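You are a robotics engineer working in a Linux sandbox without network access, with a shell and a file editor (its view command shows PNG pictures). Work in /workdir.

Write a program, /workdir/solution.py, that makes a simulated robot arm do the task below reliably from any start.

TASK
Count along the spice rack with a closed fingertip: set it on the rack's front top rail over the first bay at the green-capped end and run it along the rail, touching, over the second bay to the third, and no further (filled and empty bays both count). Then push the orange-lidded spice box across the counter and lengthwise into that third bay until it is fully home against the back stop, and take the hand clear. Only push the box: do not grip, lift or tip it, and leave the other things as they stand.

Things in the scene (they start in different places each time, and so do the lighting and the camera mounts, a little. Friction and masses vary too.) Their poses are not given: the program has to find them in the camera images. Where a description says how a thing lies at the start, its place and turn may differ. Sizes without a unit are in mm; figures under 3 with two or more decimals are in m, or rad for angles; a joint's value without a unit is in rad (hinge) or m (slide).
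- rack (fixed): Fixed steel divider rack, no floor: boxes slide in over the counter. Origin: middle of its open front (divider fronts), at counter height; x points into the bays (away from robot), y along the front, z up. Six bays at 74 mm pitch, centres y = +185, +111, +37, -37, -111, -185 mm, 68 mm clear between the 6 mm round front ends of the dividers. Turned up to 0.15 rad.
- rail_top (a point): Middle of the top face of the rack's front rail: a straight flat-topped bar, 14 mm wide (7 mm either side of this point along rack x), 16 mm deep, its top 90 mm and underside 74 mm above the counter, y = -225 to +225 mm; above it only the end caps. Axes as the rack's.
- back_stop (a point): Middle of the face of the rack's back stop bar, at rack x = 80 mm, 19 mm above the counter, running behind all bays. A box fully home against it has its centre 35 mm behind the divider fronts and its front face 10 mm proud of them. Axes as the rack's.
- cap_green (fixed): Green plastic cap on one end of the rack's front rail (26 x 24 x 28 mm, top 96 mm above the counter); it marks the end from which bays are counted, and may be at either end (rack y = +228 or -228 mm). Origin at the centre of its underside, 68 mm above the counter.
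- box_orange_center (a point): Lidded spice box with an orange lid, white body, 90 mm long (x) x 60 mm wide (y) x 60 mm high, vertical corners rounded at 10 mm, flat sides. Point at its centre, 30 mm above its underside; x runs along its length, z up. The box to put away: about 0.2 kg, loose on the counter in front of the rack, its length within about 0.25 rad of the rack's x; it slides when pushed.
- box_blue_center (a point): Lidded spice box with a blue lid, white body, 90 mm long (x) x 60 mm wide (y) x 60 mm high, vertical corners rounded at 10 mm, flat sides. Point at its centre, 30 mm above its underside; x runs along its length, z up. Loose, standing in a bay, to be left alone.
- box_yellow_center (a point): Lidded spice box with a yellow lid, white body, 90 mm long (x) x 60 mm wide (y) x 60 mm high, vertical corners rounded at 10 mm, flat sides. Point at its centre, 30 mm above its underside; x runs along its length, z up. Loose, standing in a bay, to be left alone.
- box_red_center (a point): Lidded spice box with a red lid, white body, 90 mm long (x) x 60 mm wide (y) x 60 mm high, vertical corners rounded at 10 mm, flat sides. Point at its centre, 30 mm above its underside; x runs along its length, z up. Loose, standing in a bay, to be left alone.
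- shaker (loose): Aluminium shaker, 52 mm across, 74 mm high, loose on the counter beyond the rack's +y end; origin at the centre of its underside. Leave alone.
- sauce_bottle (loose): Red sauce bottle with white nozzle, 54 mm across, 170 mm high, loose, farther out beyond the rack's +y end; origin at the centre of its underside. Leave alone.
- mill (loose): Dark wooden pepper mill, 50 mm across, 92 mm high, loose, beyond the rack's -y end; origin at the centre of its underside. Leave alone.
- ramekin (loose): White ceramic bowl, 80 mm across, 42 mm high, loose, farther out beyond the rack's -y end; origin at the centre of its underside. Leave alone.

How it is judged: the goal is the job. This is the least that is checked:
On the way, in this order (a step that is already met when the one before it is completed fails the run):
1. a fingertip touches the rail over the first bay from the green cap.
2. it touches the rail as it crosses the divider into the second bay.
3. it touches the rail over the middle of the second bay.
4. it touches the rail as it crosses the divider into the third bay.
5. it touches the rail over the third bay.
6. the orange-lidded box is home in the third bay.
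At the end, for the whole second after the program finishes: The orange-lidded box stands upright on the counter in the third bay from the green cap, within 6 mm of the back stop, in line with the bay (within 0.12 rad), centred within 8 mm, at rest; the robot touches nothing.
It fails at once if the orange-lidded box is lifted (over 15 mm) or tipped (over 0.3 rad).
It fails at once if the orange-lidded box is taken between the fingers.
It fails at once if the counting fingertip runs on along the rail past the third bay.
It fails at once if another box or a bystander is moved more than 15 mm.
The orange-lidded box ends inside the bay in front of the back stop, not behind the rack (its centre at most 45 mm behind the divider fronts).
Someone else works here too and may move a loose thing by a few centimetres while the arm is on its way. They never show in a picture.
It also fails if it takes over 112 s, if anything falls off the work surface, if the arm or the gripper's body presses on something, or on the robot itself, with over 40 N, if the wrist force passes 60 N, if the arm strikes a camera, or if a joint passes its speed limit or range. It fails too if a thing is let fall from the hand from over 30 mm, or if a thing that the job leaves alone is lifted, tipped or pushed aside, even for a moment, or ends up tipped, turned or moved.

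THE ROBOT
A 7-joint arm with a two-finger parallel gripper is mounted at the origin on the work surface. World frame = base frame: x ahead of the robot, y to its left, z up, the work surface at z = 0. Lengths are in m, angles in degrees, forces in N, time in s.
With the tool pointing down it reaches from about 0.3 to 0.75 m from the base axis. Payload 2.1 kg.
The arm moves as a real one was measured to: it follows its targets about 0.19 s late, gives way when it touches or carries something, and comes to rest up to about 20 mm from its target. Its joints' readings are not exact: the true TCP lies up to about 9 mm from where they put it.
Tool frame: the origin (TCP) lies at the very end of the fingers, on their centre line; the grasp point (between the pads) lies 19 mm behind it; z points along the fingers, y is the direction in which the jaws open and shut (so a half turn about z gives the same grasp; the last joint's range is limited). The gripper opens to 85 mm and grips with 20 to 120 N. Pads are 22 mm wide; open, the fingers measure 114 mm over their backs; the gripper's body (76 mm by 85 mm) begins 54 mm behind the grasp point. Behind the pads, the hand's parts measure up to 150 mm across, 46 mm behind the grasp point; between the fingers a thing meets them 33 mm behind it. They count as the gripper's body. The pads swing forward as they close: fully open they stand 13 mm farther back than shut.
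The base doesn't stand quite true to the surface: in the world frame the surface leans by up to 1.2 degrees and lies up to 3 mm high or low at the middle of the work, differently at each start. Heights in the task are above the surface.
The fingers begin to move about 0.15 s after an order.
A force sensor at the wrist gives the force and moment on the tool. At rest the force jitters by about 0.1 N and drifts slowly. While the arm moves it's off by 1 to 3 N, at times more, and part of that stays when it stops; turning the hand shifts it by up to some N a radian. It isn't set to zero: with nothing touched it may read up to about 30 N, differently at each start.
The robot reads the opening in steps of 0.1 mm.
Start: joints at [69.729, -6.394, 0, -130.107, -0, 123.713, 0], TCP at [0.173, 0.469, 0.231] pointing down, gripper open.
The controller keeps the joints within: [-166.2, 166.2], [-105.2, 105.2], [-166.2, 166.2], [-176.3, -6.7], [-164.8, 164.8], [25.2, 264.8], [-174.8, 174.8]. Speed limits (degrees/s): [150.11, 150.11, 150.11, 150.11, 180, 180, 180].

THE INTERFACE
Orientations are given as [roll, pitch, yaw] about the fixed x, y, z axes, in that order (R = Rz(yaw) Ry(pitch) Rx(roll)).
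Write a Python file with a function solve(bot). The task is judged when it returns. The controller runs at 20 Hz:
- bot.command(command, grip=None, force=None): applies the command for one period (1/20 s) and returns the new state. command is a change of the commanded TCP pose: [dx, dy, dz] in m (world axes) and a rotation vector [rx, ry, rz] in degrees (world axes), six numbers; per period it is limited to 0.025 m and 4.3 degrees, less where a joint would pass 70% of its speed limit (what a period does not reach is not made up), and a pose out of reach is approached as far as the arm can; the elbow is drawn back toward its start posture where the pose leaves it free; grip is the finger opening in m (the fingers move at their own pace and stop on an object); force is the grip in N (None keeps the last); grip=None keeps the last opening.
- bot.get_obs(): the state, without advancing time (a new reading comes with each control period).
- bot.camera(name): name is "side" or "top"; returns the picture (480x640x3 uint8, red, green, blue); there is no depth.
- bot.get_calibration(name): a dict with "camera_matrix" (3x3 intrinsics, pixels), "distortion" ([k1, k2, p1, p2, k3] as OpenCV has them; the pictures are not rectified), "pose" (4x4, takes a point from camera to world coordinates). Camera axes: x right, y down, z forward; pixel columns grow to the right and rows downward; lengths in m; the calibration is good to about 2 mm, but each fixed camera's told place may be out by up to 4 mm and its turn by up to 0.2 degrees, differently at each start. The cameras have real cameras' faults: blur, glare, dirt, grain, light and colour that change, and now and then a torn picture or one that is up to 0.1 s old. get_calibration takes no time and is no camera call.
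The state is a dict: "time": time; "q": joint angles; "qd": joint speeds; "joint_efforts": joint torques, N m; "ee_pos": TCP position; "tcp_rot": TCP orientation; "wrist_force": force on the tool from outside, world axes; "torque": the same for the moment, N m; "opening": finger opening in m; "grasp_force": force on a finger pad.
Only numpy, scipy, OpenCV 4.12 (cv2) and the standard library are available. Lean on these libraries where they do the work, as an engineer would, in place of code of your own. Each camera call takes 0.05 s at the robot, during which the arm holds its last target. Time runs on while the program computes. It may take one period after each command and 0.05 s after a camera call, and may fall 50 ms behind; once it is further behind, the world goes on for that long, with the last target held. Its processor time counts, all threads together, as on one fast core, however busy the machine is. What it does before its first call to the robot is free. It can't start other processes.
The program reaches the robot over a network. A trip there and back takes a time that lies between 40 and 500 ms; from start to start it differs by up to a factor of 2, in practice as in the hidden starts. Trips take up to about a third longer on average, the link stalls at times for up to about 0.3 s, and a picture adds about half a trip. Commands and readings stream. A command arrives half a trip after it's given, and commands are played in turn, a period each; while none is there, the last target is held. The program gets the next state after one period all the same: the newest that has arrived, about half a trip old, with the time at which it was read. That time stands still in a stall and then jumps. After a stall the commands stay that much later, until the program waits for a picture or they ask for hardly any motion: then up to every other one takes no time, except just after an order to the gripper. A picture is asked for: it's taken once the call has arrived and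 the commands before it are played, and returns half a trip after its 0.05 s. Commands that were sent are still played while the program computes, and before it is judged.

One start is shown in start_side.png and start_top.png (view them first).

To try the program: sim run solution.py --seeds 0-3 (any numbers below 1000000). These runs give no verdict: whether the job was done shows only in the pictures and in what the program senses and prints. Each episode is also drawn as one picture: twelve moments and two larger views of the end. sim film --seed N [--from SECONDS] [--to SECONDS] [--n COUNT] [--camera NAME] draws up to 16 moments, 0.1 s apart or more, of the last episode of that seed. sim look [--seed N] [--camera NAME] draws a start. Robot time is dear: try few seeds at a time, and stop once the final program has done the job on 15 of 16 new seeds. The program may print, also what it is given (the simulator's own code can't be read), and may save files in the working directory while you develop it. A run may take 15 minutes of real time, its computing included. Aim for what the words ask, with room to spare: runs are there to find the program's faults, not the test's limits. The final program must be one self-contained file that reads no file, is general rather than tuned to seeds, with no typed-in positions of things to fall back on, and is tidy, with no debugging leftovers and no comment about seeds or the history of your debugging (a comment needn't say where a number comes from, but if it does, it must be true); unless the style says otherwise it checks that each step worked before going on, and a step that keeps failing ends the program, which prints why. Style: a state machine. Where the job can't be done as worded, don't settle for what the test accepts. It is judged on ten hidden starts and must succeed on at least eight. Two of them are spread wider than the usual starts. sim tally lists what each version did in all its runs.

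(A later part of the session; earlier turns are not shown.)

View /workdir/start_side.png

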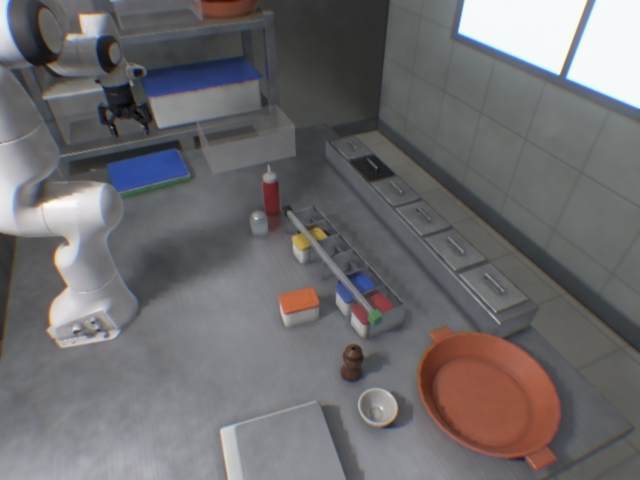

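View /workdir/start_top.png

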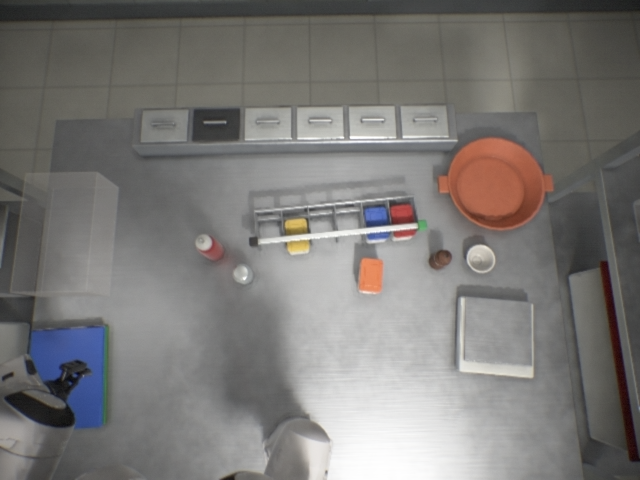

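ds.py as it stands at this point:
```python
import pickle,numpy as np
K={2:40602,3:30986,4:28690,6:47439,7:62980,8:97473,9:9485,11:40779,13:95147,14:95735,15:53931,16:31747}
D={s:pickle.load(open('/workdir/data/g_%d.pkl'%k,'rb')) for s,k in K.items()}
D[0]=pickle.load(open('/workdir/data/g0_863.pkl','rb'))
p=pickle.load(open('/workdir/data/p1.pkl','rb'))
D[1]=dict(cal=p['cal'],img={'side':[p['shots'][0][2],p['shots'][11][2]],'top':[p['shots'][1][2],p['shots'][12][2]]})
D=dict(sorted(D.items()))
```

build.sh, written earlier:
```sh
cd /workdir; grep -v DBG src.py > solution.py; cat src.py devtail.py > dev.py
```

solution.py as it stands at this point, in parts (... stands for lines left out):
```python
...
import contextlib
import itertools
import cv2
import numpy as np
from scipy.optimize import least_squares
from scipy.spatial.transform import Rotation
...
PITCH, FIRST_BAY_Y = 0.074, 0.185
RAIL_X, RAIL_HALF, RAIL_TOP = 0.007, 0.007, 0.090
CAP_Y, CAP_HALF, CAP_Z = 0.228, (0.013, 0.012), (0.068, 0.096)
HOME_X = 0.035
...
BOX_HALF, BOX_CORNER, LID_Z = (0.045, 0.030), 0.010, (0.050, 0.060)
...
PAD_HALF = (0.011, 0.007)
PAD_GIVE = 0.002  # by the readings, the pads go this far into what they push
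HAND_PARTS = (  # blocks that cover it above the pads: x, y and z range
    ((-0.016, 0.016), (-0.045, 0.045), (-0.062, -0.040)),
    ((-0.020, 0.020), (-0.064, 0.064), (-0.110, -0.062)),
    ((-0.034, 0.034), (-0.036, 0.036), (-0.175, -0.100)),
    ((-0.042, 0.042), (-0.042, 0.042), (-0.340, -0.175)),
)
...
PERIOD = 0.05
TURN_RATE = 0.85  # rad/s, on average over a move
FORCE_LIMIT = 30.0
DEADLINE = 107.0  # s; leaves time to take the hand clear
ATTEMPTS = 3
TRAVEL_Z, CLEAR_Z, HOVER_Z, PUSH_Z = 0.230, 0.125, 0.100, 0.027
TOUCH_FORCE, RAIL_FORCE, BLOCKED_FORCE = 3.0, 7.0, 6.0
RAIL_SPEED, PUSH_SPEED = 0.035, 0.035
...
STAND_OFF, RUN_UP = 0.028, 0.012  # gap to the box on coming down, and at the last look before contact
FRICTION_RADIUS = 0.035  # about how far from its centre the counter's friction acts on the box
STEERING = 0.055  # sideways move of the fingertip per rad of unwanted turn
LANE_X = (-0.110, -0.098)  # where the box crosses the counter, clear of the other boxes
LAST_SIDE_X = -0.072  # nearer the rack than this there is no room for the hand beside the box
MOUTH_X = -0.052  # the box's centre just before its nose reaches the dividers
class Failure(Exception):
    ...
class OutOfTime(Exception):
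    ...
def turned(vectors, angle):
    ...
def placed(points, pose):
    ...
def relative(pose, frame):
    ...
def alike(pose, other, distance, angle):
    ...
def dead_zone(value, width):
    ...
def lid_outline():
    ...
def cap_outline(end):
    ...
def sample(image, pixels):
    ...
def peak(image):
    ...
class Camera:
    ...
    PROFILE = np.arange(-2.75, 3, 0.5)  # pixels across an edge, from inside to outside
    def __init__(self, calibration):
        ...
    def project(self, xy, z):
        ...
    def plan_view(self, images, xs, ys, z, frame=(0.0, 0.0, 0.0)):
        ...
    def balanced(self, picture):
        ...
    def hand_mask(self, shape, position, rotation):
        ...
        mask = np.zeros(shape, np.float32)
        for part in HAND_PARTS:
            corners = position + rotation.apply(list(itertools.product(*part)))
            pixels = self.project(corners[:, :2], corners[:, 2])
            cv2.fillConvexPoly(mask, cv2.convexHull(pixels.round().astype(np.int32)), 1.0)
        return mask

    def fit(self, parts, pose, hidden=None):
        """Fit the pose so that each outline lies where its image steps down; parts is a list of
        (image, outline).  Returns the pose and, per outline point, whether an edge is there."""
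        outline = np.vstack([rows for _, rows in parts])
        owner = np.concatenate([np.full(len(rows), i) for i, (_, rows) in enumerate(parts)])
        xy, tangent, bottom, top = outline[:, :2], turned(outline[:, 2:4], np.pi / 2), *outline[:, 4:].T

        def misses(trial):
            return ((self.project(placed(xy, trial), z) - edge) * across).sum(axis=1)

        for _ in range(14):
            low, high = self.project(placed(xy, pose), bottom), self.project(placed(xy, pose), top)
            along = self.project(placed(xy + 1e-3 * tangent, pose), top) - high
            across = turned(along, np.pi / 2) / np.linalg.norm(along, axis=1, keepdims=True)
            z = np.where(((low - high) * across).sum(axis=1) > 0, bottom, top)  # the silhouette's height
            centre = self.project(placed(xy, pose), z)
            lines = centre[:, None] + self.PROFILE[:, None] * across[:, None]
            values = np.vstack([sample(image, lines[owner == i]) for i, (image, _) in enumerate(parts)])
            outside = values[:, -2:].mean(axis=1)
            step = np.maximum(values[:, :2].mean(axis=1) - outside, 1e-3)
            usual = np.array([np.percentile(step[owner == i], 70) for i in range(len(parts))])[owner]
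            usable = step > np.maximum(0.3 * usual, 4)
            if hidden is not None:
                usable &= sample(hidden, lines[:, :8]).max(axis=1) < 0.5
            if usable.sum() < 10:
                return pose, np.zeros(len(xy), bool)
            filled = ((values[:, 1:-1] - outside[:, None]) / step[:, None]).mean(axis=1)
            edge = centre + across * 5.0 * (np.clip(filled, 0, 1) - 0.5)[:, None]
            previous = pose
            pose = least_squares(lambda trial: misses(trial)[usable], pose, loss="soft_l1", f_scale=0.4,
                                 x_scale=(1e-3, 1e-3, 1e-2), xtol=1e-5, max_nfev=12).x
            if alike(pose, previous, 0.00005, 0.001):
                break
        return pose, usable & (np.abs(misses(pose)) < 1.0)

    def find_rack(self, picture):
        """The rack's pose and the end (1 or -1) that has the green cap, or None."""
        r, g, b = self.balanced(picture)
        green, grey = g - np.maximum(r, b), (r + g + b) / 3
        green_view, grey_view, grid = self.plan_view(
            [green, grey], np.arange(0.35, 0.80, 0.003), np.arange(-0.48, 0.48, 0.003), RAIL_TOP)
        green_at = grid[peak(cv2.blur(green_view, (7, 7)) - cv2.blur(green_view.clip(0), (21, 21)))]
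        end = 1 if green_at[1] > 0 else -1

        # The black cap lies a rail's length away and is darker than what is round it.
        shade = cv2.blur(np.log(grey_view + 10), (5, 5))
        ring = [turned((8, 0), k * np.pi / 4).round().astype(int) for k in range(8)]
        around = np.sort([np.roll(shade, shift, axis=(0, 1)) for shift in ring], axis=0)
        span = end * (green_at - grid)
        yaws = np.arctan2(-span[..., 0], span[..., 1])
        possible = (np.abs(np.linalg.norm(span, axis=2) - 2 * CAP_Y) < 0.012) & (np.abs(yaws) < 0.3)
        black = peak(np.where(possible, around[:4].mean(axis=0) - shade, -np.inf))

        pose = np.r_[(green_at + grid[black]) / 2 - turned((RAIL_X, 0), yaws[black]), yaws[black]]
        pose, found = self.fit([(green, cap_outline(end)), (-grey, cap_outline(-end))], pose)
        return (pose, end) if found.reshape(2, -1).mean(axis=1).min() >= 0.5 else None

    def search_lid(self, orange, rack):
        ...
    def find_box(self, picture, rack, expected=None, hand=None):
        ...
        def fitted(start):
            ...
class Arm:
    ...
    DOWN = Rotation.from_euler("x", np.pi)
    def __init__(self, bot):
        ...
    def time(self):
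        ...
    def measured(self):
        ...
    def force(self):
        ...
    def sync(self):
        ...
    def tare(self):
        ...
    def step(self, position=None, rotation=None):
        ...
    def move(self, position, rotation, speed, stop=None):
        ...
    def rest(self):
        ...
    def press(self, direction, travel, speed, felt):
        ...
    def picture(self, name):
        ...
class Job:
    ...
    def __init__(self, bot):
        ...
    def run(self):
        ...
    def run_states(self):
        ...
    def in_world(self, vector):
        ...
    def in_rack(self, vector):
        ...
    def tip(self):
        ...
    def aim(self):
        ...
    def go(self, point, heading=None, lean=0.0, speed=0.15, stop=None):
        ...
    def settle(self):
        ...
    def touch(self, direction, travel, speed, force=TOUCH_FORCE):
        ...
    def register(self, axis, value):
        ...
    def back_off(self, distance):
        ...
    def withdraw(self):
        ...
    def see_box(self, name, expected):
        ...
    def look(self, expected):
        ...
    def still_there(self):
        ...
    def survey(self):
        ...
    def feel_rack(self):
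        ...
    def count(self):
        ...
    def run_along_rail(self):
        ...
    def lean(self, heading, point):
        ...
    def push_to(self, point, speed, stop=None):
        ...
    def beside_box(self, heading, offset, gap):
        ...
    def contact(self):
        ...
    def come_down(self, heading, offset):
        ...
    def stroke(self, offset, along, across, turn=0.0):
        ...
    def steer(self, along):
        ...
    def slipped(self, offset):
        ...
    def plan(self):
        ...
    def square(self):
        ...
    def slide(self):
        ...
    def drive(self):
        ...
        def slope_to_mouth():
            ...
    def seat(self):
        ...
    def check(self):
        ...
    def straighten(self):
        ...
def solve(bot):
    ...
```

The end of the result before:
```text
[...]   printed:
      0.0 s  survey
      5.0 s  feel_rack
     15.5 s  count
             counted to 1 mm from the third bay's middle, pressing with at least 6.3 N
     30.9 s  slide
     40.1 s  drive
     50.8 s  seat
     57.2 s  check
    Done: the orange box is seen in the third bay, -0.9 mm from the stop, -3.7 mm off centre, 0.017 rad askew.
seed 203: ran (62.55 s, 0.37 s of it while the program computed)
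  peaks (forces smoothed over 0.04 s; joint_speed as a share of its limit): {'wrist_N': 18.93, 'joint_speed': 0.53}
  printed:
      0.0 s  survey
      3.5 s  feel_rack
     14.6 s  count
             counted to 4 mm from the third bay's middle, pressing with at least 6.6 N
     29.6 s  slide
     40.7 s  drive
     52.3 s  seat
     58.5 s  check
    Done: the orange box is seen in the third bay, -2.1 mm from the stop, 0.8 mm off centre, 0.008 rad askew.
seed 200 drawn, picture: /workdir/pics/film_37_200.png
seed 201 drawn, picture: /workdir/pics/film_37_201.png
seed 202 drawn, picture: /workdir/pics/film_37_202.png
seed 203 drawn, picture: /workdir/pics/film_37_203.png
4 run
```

```bash
cd /workdir; sim run solution.py --seeds 204-207 | grep -v "plan$"
```

```text
seed 204: ran (58.22 s, 0.45 s of it while the program computed)
  peaks (forces smoothed over 0.04 s; joint_speed as a share of its limit): {'wrist_N': 20.45, 'joint_speed': 0.55}
  printed:
      0.0 s  survey
      3.9 s  feel_rack
     13.8 s  count
             counted to 5 mm from the third bay's middle, pressing with at least 5.8 N
     29.2 s  square
     37.0 s  drive
     48.2 s  seat
     54.2 s  check
    Done: the orange box is seen in the third bay, 0.1 mm from the stop, 1.4 mm off centre, -0.015 rad askew.
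seed 205: ran (63.65 s, 0.35 s of it while the program computed)
  peaks (forces smoothed over 0.04 s; joint_speed as a share of its limit): {'wrist_N': 17.21, 'joint_speed': 0.54}
  printed:
      0.0 s  survey
      3.7 s  feel_rack
     13.9 s  count
             counted to 5 mm from the third bay's middle, pressing with at least 6.0 N
     28.6 s  square
     36.1 s  slide
     43.0 s  drive
     54.2 s  seat
     59.9 s  check
    Done: the orange box is seen in the third bay, 0.1 mm from the stop, 0.9 mm off centre, 0.014 rad askew.
seed 206: ran (58.82 s, 0.31 s of it while the program computed)
  peaks (forces smoothed over 0.04 s; joint_speed as a share of its limit): {'wrist_N': 16.65, 'joint_speed': 0.54}
  printed:
      0.0 s  survey
      4.3 s  feel_rack
     14.8 s  count
             counted to 4 mm from the third bay's middle, pressing with at least 5.6 N
     30.0 s  slide
     37.8 s  drive
     48.8 s  seat
     54.9 s  check
    Done: the orange box is seen in the third bay, 0.7 mm from the stop, 1.0 mm off centre, 0.018 rad askew.
seed 207: ran (66.78 s, 0.4 s of it while the program computed)
  peaks (forces smoothed over 0.04 s; joint_speed as a share of its limit): {'wrist_N': 19.12, 'joint_speed': 0.56}
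  printed:
      0.0 s  survey
      4.7 s  feel_rack
     14.7 s  count
             counted to 1 mm from the third bay's middle, pressing with at least 6.0 N
     30.2 s  square
     38.1 s  slide
     44.9 s  drive
     56.7 s  seat
     62.8 s  check
    Done: the orange box is seen in the third bay, 1.2 mm from the stop, -0.3 mm off centre, -0.006 rad askew.
seed 204 drawn, picture: /workdir/pics/film_41_204.png
seed 205 drawn, picture: /workdir/pics/film_41_205.png
seed 206 drawn, picture: /workdir/pics/film_41_206.png
seed 207 drawn, picture: /workdir/pics/film_41_207.png
4 run
```

```bash
cd /workdir; sim run solution.py --seeds 208-211 | grep -v "plan$"
```

```text
seed 208: ran (69.12 s, 0.91 s of it while the program computed)
  peaks (forces smoothed over 0.04 s; joint_speed as a share of its limit): {'wrist_N': 15.88, 'joint_speed': 0.59}
  printed:
      0.0 s  survey
      4.5 s  feel_rack
     14.5 s  count
             counted to 2 mm from the third bay's middle, pressing with at least 6.6 N
     29.8 s  slide
     47.7 s  drive
     58.8 s  seat
     65.1 s  check
    Done: the orange box is seen in the third bay, -1.4 mm from the stop, 4.1 mm off centre, 0.000 rad askew.
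seed 209: ran (66.75 s, 0.44 s of it while the program computed)
  peaks (forces smoothed over 0.04 s; joint_speed as a share of its limit): {'wrist_N': 17.84, 'joint_speed': 0.54}
  printed:
      0.0 s  survey
      4.4 s  feel_rack
     14.2 s  count
             counted to 1 mm from the third bay's middle, pressing with at least 4.0 N
     28.9 s  square
     36.4 s  slide
     45.3 s  drive
     56.5 s  seat
     62.7 s  check
    Done: the orange box is seen in the third bay, 0.7 mm from the stop, 1.2 mm off centre, 0.033 rad askew.
seed 210: ran (76.73 s, 0.37 s of it while the program computed)
  peaks (forces smoothed over 0.04 s; joint_speed as a share of its limit): {'wrist_N': 23.16, 'joint_speed': 0.59}
  printed:
      0.0 s  survey
      5.6 s  feel_rack
     16.4 s  count
             counted to 4 mm from the third bay's middle, pressing with at least 5.9 N
     32.7 s  square
     41.2 s  slide
     54.3 s  drive
     65.9 s  seat
     72.7 s  check
    Done: the orange box is seen in the third bay, 1.1 mm from the stop, -4.2 mm off centre, -0.018 rad askew.
seed 211: ran (75.04 s, 0.88 s of it while the program computed)
  peaks (forces smoothed over 0.04 s; joint_speed as a share of its limit): {'wrist_N': 19.1, 'joint_speed': 0.64}
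  printed:
      0.0 s  survey
      3.6 s  feel_rack
     14.5 s  count
             counted to 3 mm from the third bay's middle, pressing with at least 5.4 N
     29.8 s  square
     43.8 s  slide
     53.8 s  drive
     64.8 s  seat
     70.9 s  check
    Done: the orange box is seen in the third bay, 1.0 mm from the stop, 4.5 mm off centre, 0.025 rad askew.
seed 208 drawn, picture: /workdir/pics/film_45_208.png
seed 209 drawn, picture: /workdir/pics/film_45_209.png
seed 210 drawn, picture: /workdir/pics/film_45_210.png
seed 211 drawn, picture: /workdir/pics/film_45_211.png
4 run
```

```bash
cd /workdir; sim run solution.py --seeds 212-215 | grep -v "plan$"; sim tally | tail -2; python3 - <<'E'
import cv2,glob,numpy as np
ims=[]
for s in range(200,216):
    im=cv2.imread(glob.glob('/workdir/pics/film_*_%d.png'%s)[0])[675:,:600][130:300,120:420]
    im=cv2.resize(im,None,fx=1.6,fy=1.6,interpolation=cv2.INTER_CUBIC); cv2.putText(im,str(s),(5,20),0,.7,(0,255,255),2); ims.append(im)
cv2.imwrite('/workdir/a.png',np.vstack([np.hstack(ims[i:i+4]) for i in range(0,16,4)]))
E
```

View /workdir/a.png

```text
seed 212: ran (77.89 s, 0.6 s of it while the program computed)
  peaks (forces smoothed over 0.04 s; joint_speed as a share of its limit): {'wrist_N': 20.8, 'joint_speed': 0.58}
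  printed:
      0.0 s  survey
      4.9 s  feel_rack
     14.5 s  count
             counted to 2 mm from the third bay's middle, pressing with at least 6.0 N
     30.2 s  square
     38.0 s  slide
     45.2 s  drive
     51.8 s  drive
     59.3 s  seat
     65.4 s  check
     67.8 s  straighten
     74.0 s  check
    Done: the orange box is seen in the third bay, -0.7 mm from the stop, 1.3 mm off centre, 0.008 rad askew.
seed 213: ran (57.92 s, 0.49 s of it while the program computed)
  peaks (forces smoothed over 0.04 s; joint_speed as a share of its limit): {'wrist_N': 20.28, 'joint_speed': 0.67}
  printed:
      0.0 s  survey
      3.5 s  feel_rack
     13.8 s  count
             counted to 3 mm from the third bay's middle, pressing with at least 5.6 N
     29.0 s  square
     37.9 s  drive
     47.6 s  seat
     53.7 s  check
    Done: the orange box is seen in the third bay, -0.3 mm from the stop, 3.4 mm off centre, 0.012 rad askew.
seed 214: ran (75.3 s, 0.38 s of it while the program computed)
  peaks (forces smoothed over 0.04 s; joint_speed as a share of its limit): {'wrist_N': 19.96, 'joint_speed': 0.61}
  printed:
      0.0 s  survey
      5.4 s  feel_rack
     15.8 s  count
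             counted to 4 mm from the third bay's middle, pressing with at least 6.2 N
     32.3 s  square
     41.6 s  slide
     53.0 s  drive
     64.6 s  seat
     71.1 s  check
    Done: the orange box is seen in the third bay, -1.4 mm from the stop, -2.4 mm off centre, 0.016 rad askew.
seed 215: ran (80.83 s, 0.46 s of it while the program computed)
  peaks (forces smoothed over 0.04 s; joint_speed as a share of its limit): {'wrist_N': 17.02, 'joint_speed': 0.62}
  printed:
      0.0 s  survey
             survey failed: cannot see the rack's two caps and the orange box
      1.9 s  survey
             survey failed: cannot see the rack's two caps and the orange box
      3.9 s  survey
      8.3 s  feel_rack
     18.6 s  count
             counted to 0 mm from the third bay's middle, pressing with at least 6.0 N
     32.9 s  square
     41.9 s  slide
     48.2 s  square
     53.3 s  slide
     60.4 s  drive
     71.2 s  seat
     77.0 s  check
    Done: the orange box is seen in the third bay, 0.3 mm from the stop, 1.0 mm off centre, -0.012 rad askew.
seed 212 drawn, picture: /workdir/pics/film_49_212.png
seed 213 drawn, picture: /workdir/pics/film_49_213.png
seed 214 drawn, picture: /workdir/pics/film_49_214.png
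seed 215 drawn, picture: /workdir/pics/film_49_215.png
4 run
version 13, dev.py: 1 runs, on seeds 103; peak wrist force 18 N, highest fall 0 mm, largest shift of a thing to be left alone 0 mm
version 14, solution.py as it stands: 16 runs, on seeds 200-215; peak wrist force 23 N, highest fall 0 mm, largest shift of a thing to be left alone 0 mm
```

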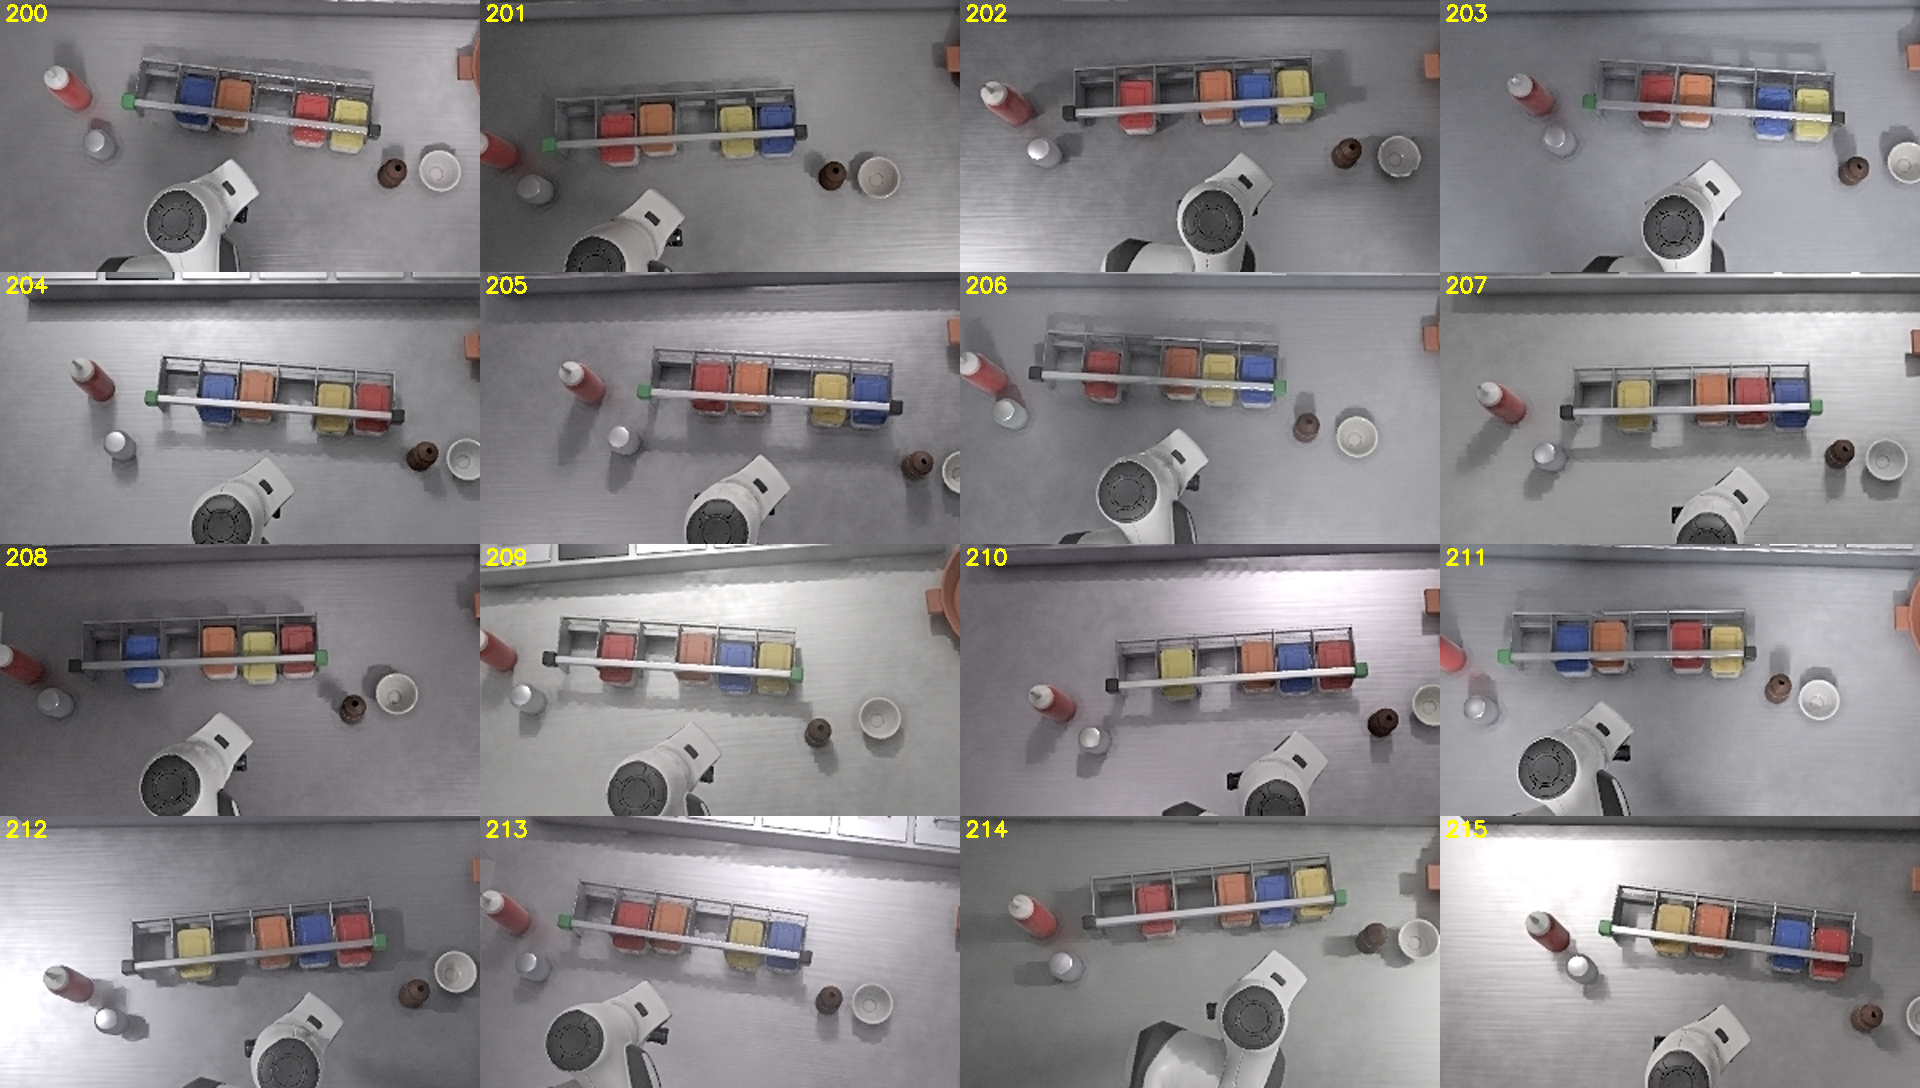

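```bash
cd /workdir; cat > grab2.py <<'E'
import pickle
def solve(bot):
    pickle.dump({'cal':{n:bot.get_calibration(n) for n in('side','top')},'img':{'top':[bot.camera('top') for i in range(8)],'side':[bot.camera('side')]}},open('/workdir/data/s215.pkl','wb'))
E
sim run grab2.py --seeds 215; python3 - <<'E'
import pickle
from src import *
np.set_printoptions(precision=2,suppress=True)
d=pickle.load(open('data/s215.pkl','rb')); c=Camera(d['cal']['top']); out=[]
of=c.fit
def fit(*a):
    r=of(*a); c.r=(a[1],r); return r
c.fit=fit
for im in d['img']['top']:
    r=c.find_rack(im); print(c.r[0]*1e3,c.r[1][0]*1e3,c.dbg,c.r[1][1].reshape(2,4,4).sum(1).ravel()); p=c.r[1][0]
    print('  box',c.find_box(im,p),c.dbg)
    if len(out)<2:
        t=cv2.resize(im[160:290,210:470],None,fx=6,fy=6,interpolation=cv2.INTER_CUBIC)
        for e in(1,-1):
            for q in c.project(placed(cap_outline(e)[:,:2],p),.096): cv2.circle(t,tuple(((q-(210,160)+.5)*6).astype(int)),1,(255,0,255),-1)
        out.append(t)
cv2.imwrite('a.png',np.vstack(out)[...,::-1])
E
```

View /workdir/a.png

```text
seed 215: ran (4.73 s)
  peaks (forces smoothed over 0.04 s; joint_speed as a share of its limit): {'wrist_N': 0.04, 'joint_speed': 0.0}
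1 run
[ 551.56  -59.12 -126.  ] [ 555.03  -57.12 -118.87] [0.5 1. ] [0 4 4 0 4 4 4 4]
  box [ 0.43 -0.15  0.06] [0, 100]
[ 551.56  -59.12 -126.  ] [ 555.    -57.03 -118.56] [0.44 1.  ] [0 4 3 0 4 4 4 4]
  box [ 0.43 -0.15  0.06] [0, 100]
[ 551.56  -59.12 -126.  ] [ 554.96  -57.02 -118.33] [0.44 1.  ] [0 4 3 0 4 4 4 4]
  box [ 0.43 -0.15  0.06] [0, 100]
[ 551.56  -59.12 -126.  ] [ 554.95  -57.03 -118.54] [0.44 1.  ] [0 4 3 0 4 4 4 4]
  box [ 0.43 -0.15  0.06] [0, 100]
[ 551.56  -59.12 -126.  ] [ 554.83  -57.07 -119.03] [0.44 1.  ] [0 4 3 0 4 4 4 4]
  box [ 0.43 -0.15  0.06] [0, 100]
[ 551.56  -59.12 -126.  ] [ 554.96  -57.02 -119.12] [0.44 1.  ] [0 4 3 0 4 4 4 4]
  box [ 0.43 -0.15  0.06] [0, 100]
[ 551.56  -59.12 -126.  ] [ 554.98  -57.11 -119.45] [0.44 1.  ] [0 4 3 0 4 4 4 4]
  box [ 0.43 -0.15  0.06] [0, 100]
[ 551.56  -59.12 -126.  ] [ 554.95  -57.04 -118.87] [0.44 1.  ] [0 4 3 0 4 4 4 4]
  box [ 0.43 -0.15  0.06] [0, 100]
```

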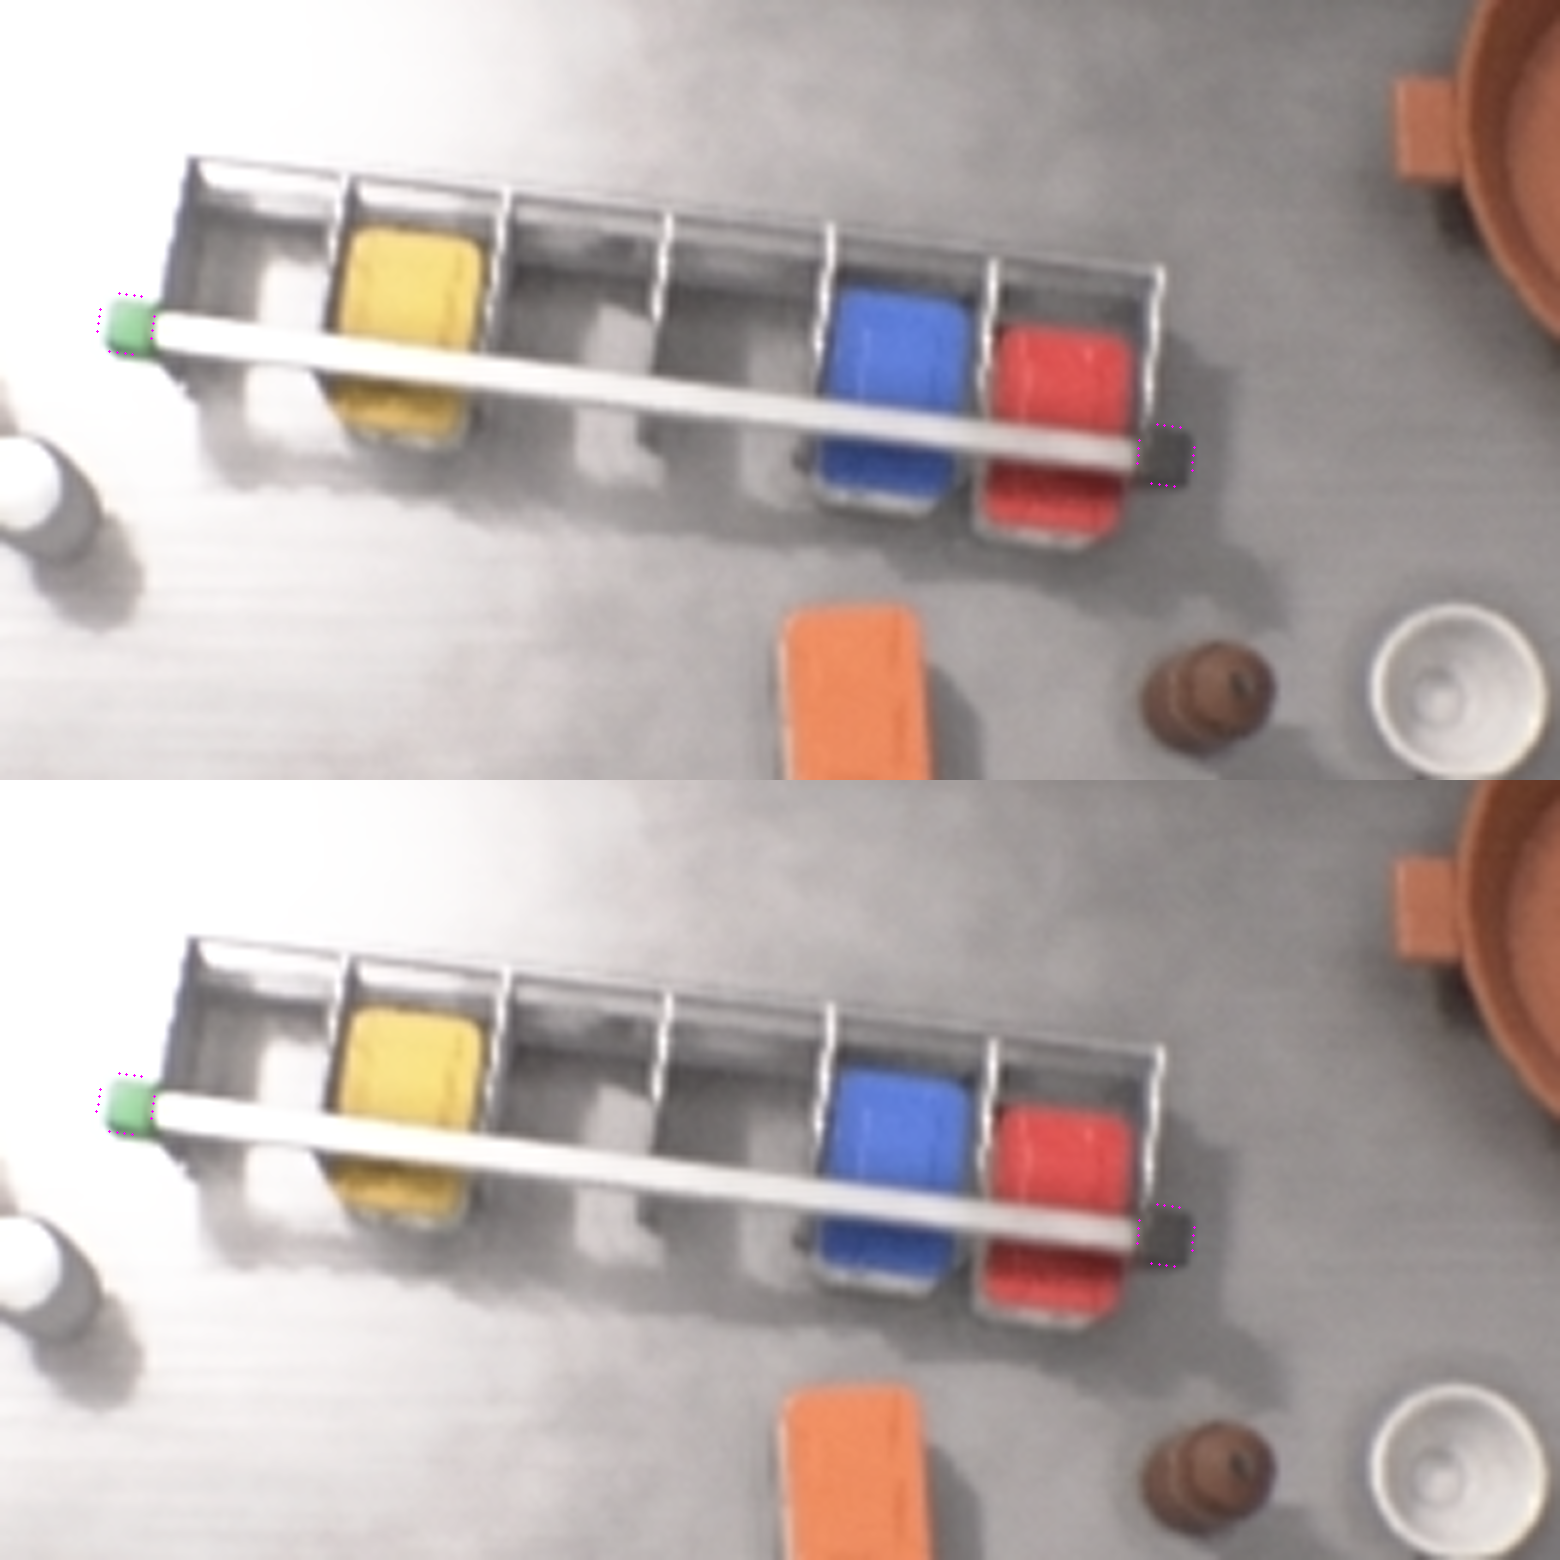

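```bash
cd /workdir; cp solution.py solution_v14.py; python3 - <<'E'
s=open('src.py').read()
def rep(a,b):
    global s
    assert s.count(a)==1,(a,s.count(a)); s=s.replace(a,b)
rep("def fit(self, parts, pose, hidden=None):","def fit(self, parts, pose, hidden=None, tolerance=1.0):")
rep("""(image, outline).  Returns the pose and, per outline point, whether an edge is there.\"\"\"""","""(image, outline).  Returns the pose and, per outline point, whether an edge lies within
        tolerance pixels of it.\"\"\"""")
rep("np.abs(misses(pose)) < 1.0","np.abs(misses(pose)) < tolerance")
rep("""        pose, found = self.fit([(green, cap_outline(end)), (-grey, cap_outline(-end))], pose)
""","""        caps = [(green, cap_outline(end)), (-grey, cap_outline(-end))]
        pose, found = self.fit(caps, pose, tolerance=1.8)  # glare makes a cap look smaller
""")
open('src.py','w').write(s)
E
sh build.sh; for s in $(seq 300 379); do cp $(sim look --seed $s --camera top | cut -d' ' -f2) looks/top_$s.png; done
cat > tl.py <<'E'
import pickle,copy
from src import *
from ds import D
d=pickle.load(open('data/s215.pkl','rb')); c=Camera(d['cal']['top'])
print([(c.find_rack(im) is not None,c.dbg.round(2)) for im in d['img']['top'][:3]])
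cal=copy.deepcopy(D[3]['cal']['top']); out=[]
for s in list(range(1,21))+list(range(300,380)):
    im=cv2.imread('looks/top_%d.png'%s)[...,::-1].copy(); res=[]
    for z in (1.19,1.205,1.22,1.235):      # these pictures come without their calibration
        cal['pose'][2,3]=z; c=Camera(cal); r=c.find_rack(im)
        if r: res.append((c.dbg.min(),c.dbg.mean(),z,r,c))
    if not res: print(s,'NO RACK'); out.append(im[140:360,150:510]); continue
    m,_,z,r,c=max(res,key=lambda t:t[:3]); b=c.find_box(im,r[0])
    if m<.8 or b is None or c.dbg[-1]<90: print(s,m,len(res),c.dbg)
    for e in(1,-1): cv2.circle(im,tuple(c.project(placed(np.array([[RAIL_X,e*CAP_Y]]),r[0]),.09)[0].round().astype(int)),10,(0,255,0) if e==r[1] else (255,0,255),1)
    if b is not None: cv2.circle(im,tuple(c.project(b[None,:2],.06)[0].round().astype(int)),4,(0,0,255),-1)
    out.append(im[140:360,150:510])
out=[cv2.resize(o,None,fx=.55,fy=.55,interpolation=cv2.INTER_AREA) for o in out]
cv2.imwrite('a.png',np.vstack([np.hstack(out[i:i+10]) for i in range(0,100,10)])[...,::-1])
E
OMP_NUM_THREADS=1 python3 tl.py
```

View /workdir/a.png

```text
[(True, array([1., 1.])), (True, array([1., 1.])), (True, array([1., 1.]))]
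340 0.75 4 [0, 100]
348 0.6875 3 [0, 100]
357 0.625 2 [0, 100]
376 0.75 4 [0, 100]
```

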